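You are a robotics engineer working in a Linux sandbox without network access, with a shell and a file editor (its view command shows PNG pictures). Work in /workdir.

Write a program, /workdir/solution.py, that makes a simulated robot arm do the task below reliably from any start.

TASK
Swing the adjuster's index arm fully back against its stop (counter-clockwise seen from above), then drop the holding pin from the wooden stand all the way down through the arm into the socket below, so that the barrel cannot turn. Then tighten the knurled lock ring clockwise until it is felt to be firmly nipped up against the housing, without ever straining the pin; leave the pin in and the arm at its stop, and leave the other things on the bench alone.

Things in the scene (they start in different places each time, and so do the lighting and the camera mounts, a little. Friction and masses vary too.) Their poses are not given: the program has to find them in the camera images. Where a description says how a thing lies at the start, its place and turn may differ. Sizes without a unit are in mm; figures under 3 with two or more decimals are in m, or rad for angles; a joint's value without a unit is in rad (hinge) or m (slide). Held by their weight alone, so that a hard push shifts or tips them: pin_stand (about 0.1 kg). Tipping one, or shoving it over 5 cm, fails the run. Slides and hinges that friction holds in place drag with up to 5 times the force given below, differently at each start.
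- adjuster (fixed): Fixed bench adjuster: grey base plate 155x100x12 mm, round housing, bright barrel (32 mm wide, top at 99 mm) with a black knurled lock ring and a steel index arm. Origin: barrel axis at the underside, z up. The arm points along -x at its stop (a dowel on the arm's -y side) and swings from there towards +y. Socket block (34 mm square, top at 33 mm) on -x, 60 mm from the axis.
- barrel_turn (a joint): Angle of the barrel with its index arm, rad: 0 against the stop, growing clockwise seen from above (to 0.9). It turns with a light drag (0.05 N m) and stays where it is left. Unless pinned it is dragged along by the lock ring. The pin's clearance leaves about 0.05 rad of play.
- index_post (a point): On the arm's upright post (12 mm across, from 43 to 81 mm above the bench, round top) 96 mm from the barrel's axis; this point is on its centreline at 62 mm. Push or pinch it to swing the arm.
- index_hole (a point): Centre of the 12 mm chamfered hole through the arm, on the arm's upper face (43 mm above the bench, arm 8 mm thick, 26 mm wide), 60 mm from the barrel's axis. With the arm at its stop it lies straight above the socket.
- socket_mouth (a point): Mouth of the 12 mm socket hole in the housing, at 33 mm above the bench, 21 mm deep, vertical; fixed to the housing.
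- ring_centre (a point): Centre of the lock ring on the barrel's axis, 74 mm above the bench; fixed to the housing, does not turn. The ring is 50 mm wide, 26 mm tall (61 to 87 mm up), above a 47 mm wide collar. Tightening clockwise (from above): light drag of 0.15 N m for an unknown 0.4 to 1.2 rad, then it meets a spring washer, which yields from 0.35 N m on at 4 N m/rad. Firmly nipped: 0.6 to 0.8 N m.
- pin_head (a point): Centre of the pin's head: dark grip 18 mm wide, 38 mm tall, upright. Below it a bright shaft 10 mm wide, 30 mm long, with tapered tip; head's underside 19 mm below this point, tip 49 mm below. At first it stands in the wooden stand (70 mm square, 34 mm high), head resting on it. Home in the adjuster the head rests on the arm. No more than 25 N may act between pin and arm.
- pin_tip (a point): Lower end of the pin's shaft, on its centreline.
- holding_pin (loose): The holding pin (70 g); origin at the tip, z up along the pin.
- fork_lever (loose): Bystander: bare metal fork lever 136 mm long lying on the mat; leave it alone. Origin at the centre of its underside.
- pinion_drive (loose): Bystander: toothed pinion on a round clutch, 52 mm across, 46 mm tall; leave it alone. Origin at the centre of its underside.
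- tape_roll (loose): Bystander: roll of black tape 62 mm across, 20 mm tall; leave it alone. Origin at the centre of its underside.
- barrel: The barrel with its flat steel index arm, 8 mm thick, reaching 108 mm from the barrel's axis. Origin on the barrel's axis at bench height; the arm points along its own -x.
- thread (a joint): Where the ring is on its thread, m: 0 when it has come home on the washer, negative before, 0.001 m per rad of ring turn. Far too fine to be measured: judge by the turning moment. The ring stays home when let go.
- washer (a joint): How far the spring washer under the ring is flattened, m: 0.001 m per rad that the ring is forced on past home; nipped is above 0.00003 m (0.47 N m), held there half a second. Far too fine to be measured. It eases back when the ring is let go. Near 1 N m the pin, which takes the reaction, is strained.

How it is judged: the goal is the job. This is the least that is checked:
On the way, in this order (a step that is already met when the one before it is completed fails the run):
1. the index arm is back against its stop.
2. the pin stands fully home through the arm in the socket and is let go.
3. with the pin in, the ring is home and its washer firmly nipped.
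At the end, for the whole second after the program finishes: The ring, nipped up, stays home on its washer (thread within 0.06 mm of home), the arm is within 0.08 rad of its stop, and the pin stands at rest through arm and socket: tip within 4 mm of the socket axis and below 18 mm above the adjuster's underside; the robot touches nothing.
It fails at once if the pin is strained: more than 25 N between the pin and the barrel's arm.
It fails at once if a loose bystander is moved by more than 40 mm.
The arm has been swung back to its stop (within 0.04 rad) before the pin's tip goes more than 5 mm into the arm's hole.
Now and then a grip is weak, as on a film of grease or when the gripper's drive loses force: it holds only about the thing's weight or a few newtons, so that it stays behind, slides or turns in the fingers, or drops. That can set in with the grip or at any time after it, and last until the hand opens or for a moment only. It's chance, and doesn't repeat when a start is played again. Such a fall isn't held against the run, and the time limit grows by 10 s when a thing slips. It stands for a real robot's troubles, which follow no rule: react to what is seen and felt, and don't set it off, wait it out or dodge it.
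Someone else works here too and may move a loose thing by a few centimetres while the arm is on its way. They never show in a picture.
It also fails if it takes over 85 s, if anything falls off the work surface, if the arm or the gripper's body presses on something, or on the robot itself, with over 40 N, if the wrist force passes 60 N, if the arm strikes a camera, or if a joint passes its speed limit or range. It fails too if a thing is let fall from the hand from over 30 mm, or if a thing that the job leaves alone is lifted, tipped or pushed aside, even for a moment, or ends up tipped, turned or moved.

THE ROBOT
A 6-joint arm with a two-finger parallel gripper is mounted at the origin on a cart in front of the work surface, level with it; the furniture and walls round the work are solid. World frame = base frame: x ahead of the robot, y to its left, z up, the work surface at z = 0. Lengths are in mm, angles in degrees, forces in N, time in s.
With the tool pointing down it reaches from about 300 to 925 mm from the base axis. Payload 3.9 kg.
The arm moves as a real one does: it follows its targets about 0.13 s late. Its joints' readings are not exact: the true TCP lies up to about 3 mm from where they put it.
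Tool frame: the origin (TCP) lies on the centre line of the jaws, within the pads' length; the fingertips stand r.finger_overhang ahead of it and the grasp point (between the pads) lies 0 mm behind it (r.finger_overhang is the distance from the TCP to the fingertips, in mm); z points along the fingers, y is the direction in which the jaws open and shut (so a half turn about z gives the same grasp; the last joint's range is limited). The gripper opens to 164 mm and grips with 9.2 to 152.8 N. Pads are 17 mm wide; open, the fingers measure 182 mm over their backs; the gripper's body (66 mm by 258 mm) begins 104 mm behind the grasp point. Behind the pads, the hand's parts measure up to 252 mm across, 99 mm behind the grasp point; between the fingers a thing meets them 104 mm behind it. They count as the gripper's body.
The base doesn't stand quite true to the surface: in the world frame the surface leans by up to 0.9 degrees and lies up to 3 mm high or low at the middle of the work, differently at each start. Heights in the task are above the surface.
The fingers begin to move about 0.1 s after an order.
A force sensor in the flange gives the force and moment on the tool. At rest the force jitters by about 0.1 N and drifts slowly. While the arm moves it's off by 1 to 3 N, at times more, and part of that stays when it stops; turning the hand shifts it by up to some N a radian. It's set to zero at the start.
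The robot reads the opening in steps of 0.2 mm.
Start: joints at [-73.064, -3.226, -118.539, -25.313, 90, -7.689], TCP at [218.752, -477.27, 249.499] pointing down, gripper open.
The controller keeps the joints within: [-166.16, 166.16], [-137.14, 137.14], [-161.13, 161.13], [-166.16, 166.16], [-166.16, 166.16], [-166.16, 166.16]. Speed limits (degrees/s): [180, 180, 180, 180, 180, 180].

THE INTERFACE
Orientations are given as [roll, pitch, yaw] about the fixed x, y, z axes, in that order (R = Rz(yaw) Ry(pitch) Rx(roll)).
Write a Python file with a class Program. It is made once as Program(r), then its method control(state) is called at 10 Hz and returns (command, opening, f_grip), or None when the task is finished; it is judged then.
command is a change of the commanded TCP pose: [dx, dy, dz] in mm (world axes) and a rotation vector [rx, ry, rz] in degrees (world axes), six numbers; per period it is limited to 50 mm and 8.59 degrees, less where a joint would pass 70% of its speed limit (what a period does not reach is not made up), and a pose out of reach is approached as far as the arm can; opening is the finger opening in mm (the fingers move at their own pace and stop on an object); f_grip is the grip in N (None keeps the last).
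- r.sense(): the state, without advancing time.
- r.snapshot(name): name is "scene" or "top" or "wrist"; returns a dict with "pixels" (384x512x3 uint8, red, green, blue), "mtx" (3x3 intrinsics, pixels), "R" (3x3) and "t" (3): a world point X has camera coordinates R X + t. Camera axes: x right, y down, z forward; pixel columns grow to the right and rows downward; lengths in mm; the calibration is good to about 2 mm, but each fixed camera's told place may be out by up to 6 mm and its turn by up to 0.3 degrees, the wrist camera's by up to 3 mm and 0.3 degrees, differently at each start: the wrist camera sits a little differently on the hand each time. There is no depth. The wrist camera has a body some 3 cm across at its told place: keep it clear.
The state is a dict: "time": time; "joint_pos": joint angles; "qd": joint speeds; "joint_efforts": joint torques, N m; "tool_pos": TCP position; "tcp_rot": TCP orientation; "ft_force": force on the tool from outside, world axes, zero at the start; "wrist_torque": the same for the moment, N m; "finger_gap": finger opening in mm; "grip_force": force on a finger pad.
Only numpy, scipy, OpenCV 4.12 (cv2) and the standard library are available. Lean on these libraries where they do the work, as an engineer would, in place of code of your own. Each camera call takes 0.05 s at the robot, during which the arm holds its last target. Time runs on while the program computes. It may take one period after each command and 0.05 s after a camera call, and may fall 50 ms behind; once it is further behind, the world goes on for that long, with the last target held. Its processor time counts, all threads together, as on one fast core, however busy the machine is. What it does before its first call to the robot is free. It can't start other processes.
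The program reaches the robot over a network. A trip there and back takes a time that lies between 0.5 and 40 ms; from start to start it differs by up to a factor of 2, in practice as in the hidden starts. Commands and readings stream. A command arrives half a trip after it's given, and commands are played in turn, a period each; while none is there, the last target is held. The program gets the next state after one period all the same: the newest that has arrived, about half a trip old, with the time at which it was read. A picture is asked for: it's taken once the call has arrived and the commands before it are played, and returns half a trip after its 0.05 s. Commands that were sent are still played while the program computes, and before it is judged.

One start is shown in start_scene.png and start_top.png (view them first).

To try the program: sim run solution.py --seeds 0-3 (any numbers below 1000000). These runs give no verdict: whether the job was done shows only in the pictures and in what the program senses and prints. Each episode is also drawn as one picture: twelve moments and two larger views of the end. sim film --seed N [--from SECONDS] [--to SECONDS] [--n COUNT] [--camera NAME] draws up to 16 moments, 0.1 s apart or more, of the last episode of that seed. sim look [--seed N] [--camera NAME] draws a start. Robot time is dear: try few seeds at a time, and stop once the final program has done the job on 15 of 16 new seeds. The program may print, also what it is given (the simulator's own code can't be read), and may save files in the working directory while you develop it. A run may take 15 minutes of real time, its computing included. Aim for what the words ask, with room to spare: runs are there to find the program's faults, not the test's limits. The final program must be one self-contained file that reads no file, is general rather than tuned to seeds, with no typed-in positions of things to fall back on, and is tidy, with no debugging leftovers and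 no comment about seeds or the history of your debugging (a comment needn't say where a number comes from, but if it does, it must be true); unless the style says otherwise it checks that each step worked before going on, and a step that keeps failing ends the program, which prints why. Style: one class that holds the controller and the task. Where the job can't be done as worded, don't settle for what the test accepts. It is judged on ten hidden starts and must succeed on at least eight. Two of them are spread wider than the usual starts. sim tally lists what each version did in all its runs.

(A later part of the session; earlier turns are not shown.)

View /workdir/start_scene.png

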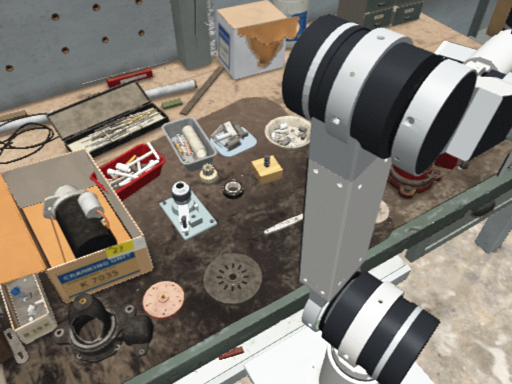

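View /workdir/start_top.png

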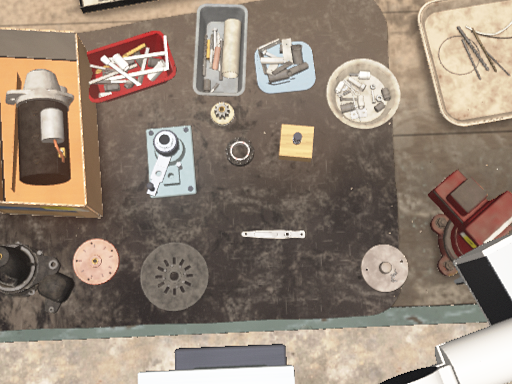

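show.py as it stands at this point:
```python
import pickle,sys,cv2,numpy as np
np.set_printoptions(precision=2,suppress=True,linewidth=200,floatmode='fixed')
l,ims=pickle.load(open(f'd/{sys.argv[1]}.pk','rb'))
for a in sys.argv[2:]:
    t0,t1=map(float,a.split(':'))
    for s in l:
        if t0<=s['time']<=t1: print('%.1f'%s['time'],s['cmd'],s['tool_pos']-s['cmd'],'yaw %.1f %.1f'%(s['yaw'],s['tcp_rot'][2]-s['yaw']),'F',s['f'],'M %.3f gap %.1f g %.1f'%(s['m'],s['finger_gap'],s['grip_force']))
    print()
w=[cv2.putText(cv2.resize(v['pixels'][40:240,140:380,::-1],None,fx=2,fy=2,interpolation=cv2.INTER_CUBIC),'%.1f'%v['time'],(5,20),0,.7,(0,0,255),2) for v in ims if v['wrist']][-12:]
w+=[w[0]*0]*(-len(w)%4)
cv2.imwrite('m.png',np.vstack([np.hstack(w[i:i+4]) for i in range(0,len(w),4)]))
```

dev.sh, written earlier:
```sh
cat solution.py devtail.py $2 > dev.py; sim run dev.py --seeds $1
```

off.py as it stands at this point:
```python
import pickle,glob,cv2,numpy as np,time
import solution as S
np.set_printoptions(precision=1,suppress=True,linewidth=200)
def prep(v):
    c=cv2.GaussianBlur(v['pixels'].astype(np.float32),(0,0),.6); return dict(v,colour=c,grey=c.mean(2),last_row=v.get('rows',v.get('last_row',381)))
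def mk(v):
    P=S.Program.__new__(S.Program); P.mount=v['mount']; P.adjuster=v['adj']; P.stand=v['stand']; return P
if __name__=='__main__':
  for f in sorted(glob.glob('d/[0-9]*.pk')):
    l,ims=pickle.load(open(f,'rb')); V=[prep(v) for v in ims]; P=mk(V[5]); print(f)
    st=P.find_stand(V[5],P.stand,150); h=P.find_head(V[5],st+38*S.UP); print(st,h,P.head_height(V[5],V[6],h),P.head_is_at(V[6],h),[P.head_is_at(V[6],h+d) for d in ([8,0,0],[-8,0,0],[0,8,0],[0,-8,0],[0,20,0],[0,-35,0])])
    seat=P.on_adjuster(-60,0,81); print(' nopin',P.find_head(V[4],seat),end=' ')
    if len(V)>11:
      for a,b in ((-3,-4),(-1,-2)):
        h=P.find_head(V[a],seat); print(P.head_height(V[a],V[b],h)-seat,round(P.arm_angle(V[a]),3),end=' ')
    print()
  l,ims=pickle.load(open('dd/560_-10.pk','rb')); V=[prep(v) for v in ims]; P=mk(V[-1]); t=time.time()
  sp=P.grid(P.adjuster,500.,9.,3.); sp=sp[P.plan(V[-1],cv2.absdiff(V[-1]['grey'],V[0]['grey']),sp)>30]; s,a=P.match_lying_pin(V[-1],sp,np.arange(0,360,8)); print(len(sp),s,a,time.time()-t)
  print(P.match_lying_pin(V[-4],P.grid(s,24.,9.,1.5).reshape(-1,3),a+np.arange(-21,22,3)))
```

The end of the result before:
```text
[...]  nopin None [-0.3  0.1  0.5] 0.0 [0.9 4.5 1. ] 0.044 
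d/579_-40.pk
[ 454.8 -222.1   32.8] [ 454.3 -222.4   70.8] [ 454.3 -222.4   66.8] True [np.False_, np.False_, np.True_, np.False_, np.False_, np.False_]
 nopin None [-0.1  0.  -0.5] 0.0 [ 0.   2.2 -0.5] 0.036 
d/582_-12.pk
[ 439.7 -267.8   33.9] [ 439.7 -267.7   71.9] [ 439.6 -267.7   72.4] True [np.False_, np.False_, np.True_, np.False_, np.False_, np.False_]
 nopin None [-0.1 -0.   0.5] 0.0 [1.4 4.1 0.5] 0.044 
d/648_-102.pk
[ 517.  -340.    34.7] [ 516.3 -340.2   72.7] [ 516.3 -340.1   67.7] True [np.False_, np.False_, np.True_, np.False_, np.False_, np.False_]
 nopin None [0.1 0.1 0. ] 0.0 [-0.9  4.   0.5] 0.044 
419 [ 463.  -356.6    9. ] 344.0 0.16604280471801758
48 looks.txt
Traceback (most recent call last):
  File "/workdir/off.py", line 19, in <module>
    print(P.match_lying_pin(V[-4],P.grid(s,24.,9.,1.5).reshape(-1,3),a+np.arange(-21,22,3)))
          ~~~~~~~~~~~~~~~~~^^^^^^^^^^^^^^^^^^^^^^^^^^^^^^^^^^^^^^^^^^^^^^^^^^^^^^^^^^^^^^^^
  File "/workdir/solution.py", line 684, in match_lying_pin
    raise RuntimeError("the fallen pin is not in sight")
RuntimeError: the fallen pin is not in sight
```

```bash
cd /workdir; cat > off2.py <<'E'
from off import *
import sys
l,ims=pickle.load(open('d/561_-42.pk','rb')); base=ims[0]; out=[]
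for f in open('looks.txt').read().split():
    v=prep(dict(base,pixels=cv2.imread(f)[...,::-1].copy())); P=mk(v); im=v['pixels'][...,::-1].copy()
    try:
        P.adjuster=P.find_adjuster(v); st=P.find_stand(v,P.adjuster,550.)
        for p in P.project(v,np.array([P.on_adjuster(*q) for q in [(0,0,99),(-60,0,33),(-100,50,12),(-100,-50,12),(55,50,12),(55,-50,12)]]+[st])): cv2.circle(im,tuple(p.round().astype(int)),3,(0,0,255),-1)
    except RuntimeError as e: print(f,e)
    out.append(cv2.resize(im[60:290,110:440],(264,184),interpolation=cv2.INTER_AREA))
cv2.imwrite('m.png',np.vstack([np.hstack(out[i:i+6]) for i in range(0,48,6)]))
l,ims=pickle.load(open('dd/560_-10.pk','rb')); v=prep(ims[-4]); P=mk(v); u=P.project(v,np.array([463,-356.6,9])).astype(int); print(u)
cv2.imwrite('m2.png',cv2.resize(v['pixels'][u[1]-40:u[1]+40,u[0]-40:u[0]+40,::-1],None,fx=6,fy=6,interpolation=cv2.INTER_CUBIC))
E
python3 off2.py
```

View /workdir/m.png

View /workdir/m2.png

```text
[451 174]
```

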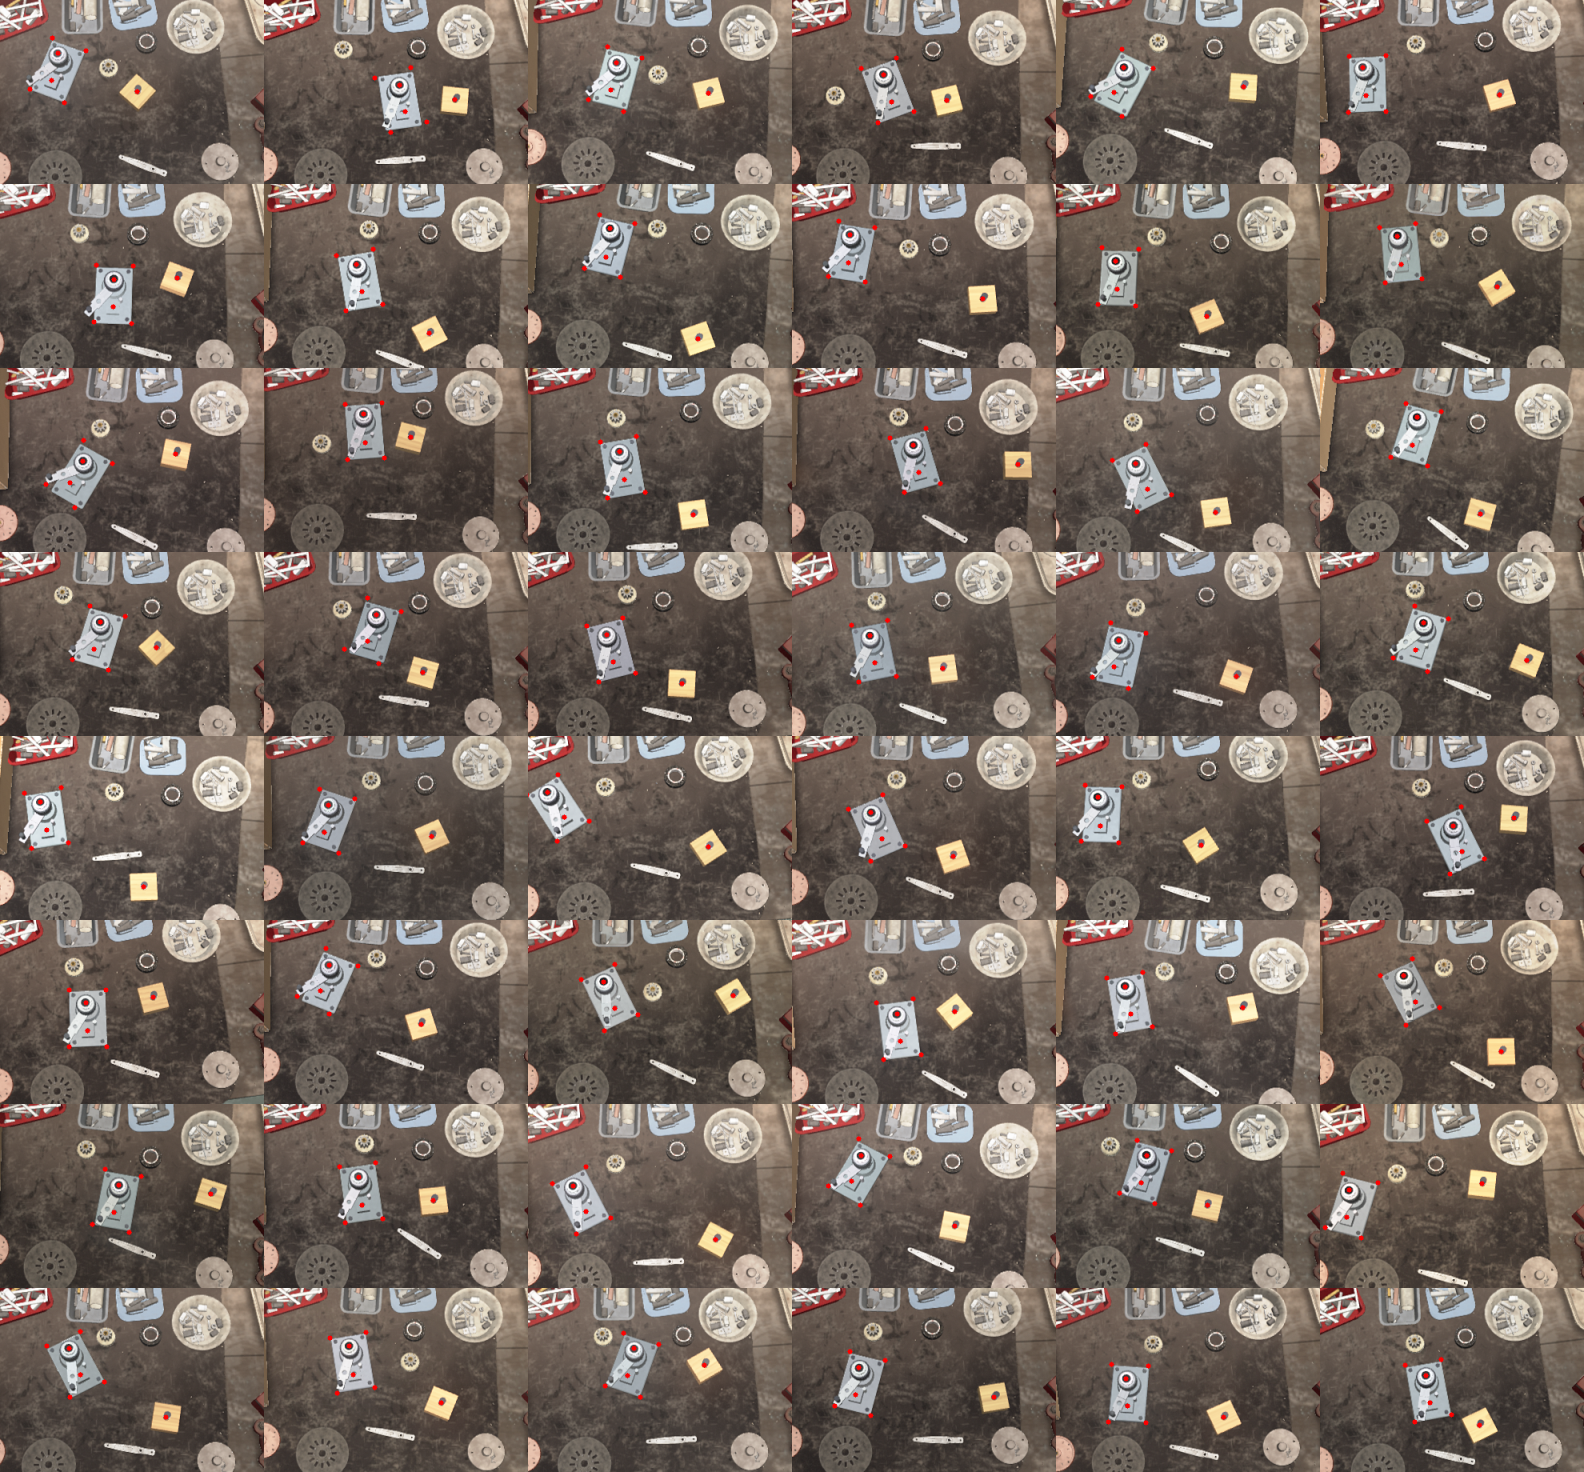

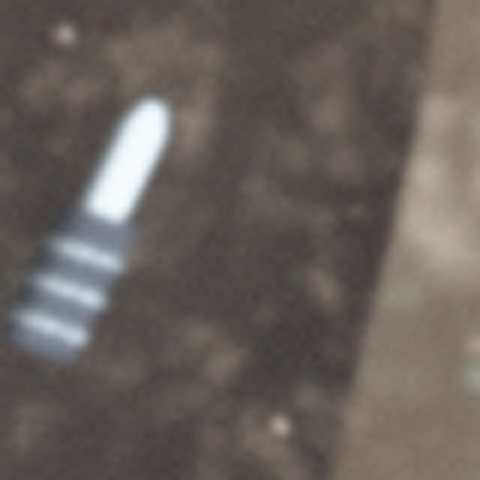

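```bash
cd /workdir; mkdir -p old; mv d/[0-9]*.pk old/; cat > drop1.py <<'E'
_B2=Program
class Program(_B2):
    dropped=False
    def insert_pin(s,offset):
        g=super().insert_pin(offset)
        if not s.dropped:
            s.dropped=True
            for i in range(8): yield next(g)
            s.opening=24
            for i in range(4): yield next(g)
            s.opening=0
        yield from g
    def grasp_lying(s,spot,tip):
        s.report(f'grasp at {spot.round(1)} yaw {s.yaw:.0f}')
        d=yield from super().grasp_lying(spot,tip); s.report(f"below {d:.1f} z {s.pos[2]:.1f} gap {s.state['finger_gap']:.1f} q {s.state['joint_pos'].round()}"); s.picture('wrist')
        return d
E
sh dev.sh 11-12 drop1.py
```

```text
seed 11: stopped at 39.28 s: the force at the wrist passed 60 N (39.28 s, 0.17 s of it while the program computed)
  peaks (forces smoothed over 0.04 s; joint_speed as a share of its limit): {'wrist_N': 64.64, 'joint_speed': 0.49}
  printed:
    tag 542_-20
      7.5 s  adjuster at [553.1 -18.2  -3.4], turned -0.48 rad
     16.5 s  stop felt, arm seen at -0.004 rad
     24.9 s  the pin was lost on the way
     26.9 s  pin not seen, arm seen at -0.004 rad
     29.2 s  looking for the fallen pin
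     37.9 s  grasp at [486.6 -81.1   5.6] yaw 6
seed 12: ran (1.55 s, 0.05 s of it while the program computed)
  peaks (forces smoothed over 0.04 s; joint_speed as a share of its limit): {'wrist_N': 0.04, 'joint_speed': 0.0}
  printed:
      0.0 s  giving up: the adjuster is not in sight
    tag x
seed 11 drawn, picture: /workdir/pics/film_14_11.png
seed 12 drawn, picture: /workdir/pics/film_14_12.png
2 run
```

```bash
cd /workdir; python3 show.py 542_-20 37.8:40 | cut -c1-160; python3 - <<'E'
import pickle,cv2,numpy as np
l,ims=pickle.load(open('d/x.pk','rb')); a=ims[0]['pixels'][...,::-1]; print(ims[0]['mtx'],-ims[0]['R'].T@ims[0]['t'])
cv2.imwrite('m2.png',cv2.resize(a,None,fx=3,fy=3,interpolation=cv2.INTER_CUBIC))
E
```

View /workdir/m2.png

View /workdir/pics/film_14_11.png

```text
[[637.40370154   0.         258.30711312]
 [  0.         637.40370154 186.17307871]
 [  0.           0.           1.        ]] [ 203.7396739   -80.72432271 1379.23870458]
Traceback (most recent call last):
  File "/workdir/show.py", line 3, in <module>
    l,ims=pickle.load(open(f'd/{sys.argv[1]}.pk','rb'))
                      ~~~~^^^^^^^^^^^^^^^^^^^^^^^^^^^^
FileNotFoundError: [Errno 2] No such file or directory: 'd/542_-20.pk'
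```

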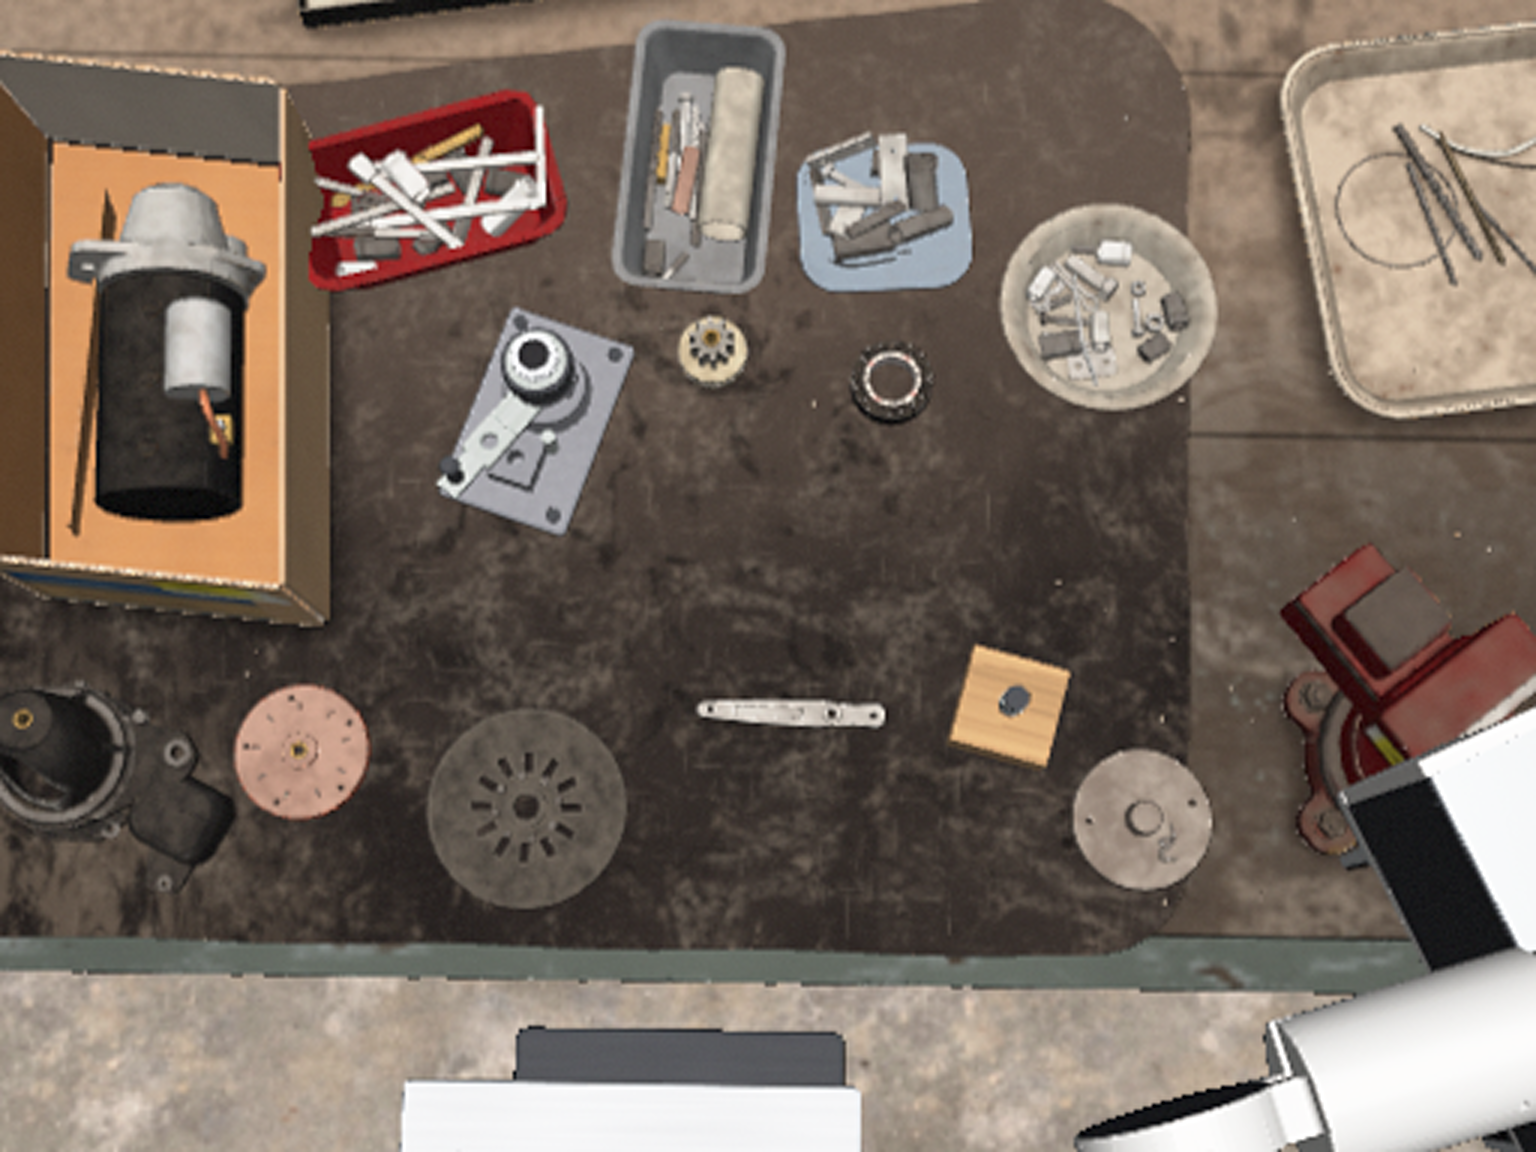

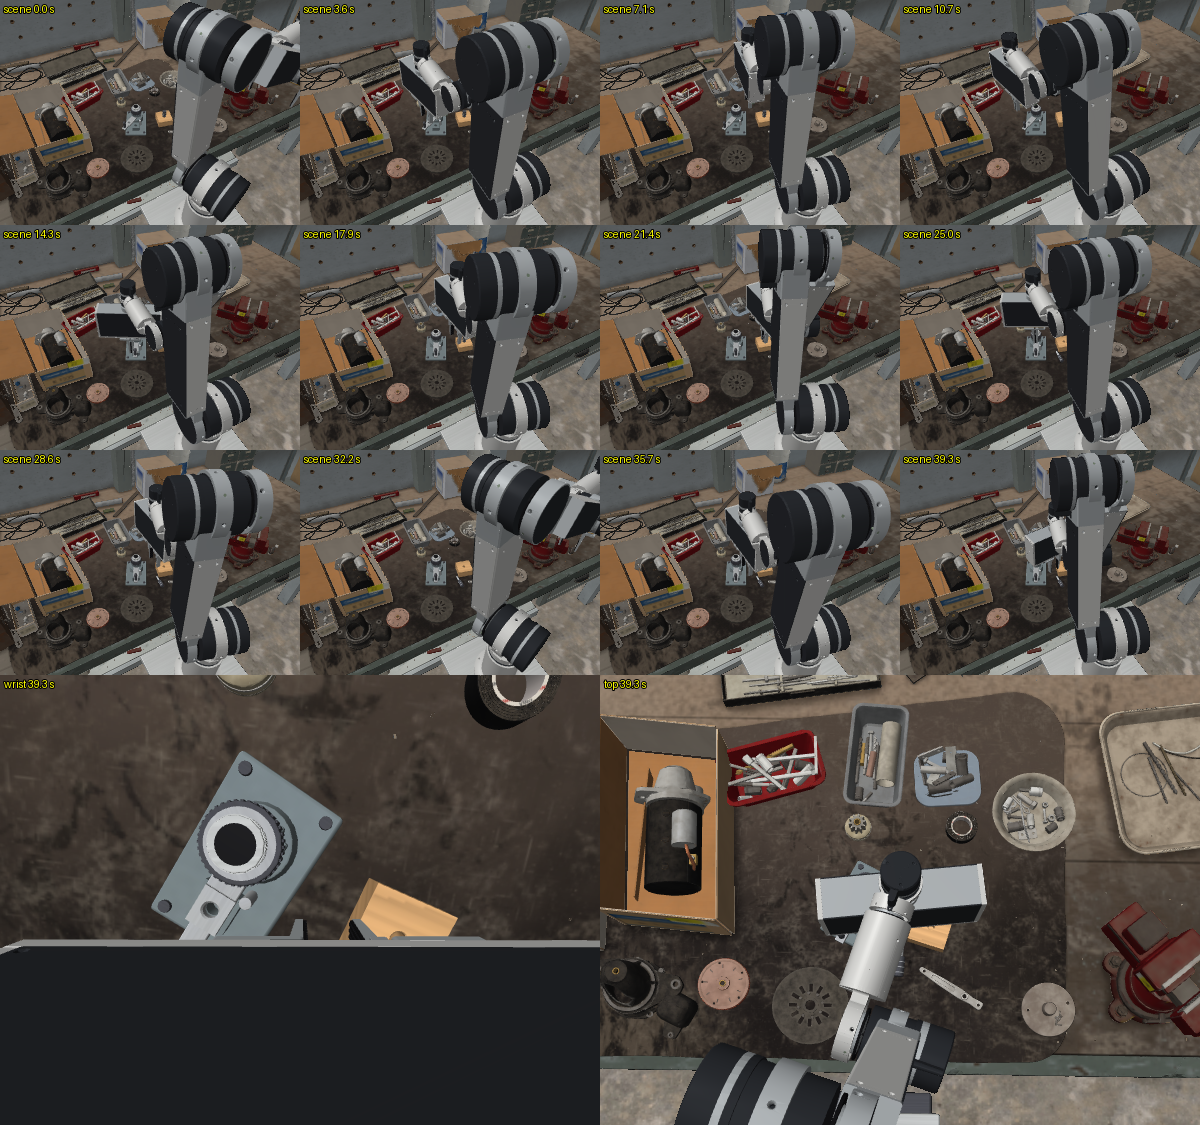

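```bash
cd /workdir; cat > off3.py <<'E'
from off import *
from scipy.ndimage import maximum_filter
l,ims=pickle.load(open('d/x.pk','rb')); v=prep(ims[0]); P=mk(v)
grid=P.grid((600.,0.),450.,99.,1.5); radius = 1.5 * np.hypot(*np.mgrid[-14:15, -14:15])
template = np.interp(radius, [10,12, 21, 24], [0, 1, 1, 0.5]).astype(np.float32)
pl=P.plan(v,v['grey'],grid); m=cv2.matchTemplate(pl,template,cv2.TM_CCOEFF_NORMED)
pk=np.argwhere(m==maximum_filter(m,15)); pk=pk[np.argsort(-m[tuple(pk.T)])[:16]]
for i,j in pk: print(grid[i+14,j+14],m[i,j],pl[i+14,j+14])
E
python3 off3.py; sim film --seed 11 --from 23 --to 39 --n 16 --camera top
```

```text
[ 954. -186.   99.] 1.0 0.0
[ 954.  -184.5   99. ] 1.0 0.0
[ 954. -183.   99.] 1.0 0.0
[ 954.  -181.5   99. ] 1.0 0.0
[ 954. -180.   99.] 1.0 0.0
[ 954.  -178.5   99. ] 1.0 0.0
[ 954. -177.   99.] 1.0 0.0
[ 954.  -175.5   99. ] 1.0 0.0
[ 954.  -187.5   99. ] 1.0 0.0
[ 954.  -199.5   99. ] 1.0 0.0
[ 954.  -196.5   99. ] 1.0 0.0
[ 954. -198.   99.] 1.0 0.0
[ 954. -204.   99.] 1.0 0.0
[ 954.  -205.5   99. ] 1.0 0.0
[ 954.  -214.5   99. ] 1.0 0.0
[ 954.  -202.5   99. ] 1.0 0.0
picture: /workdir/pics/part_0_11.png
```

View /workdir/pics/part_0_11.png

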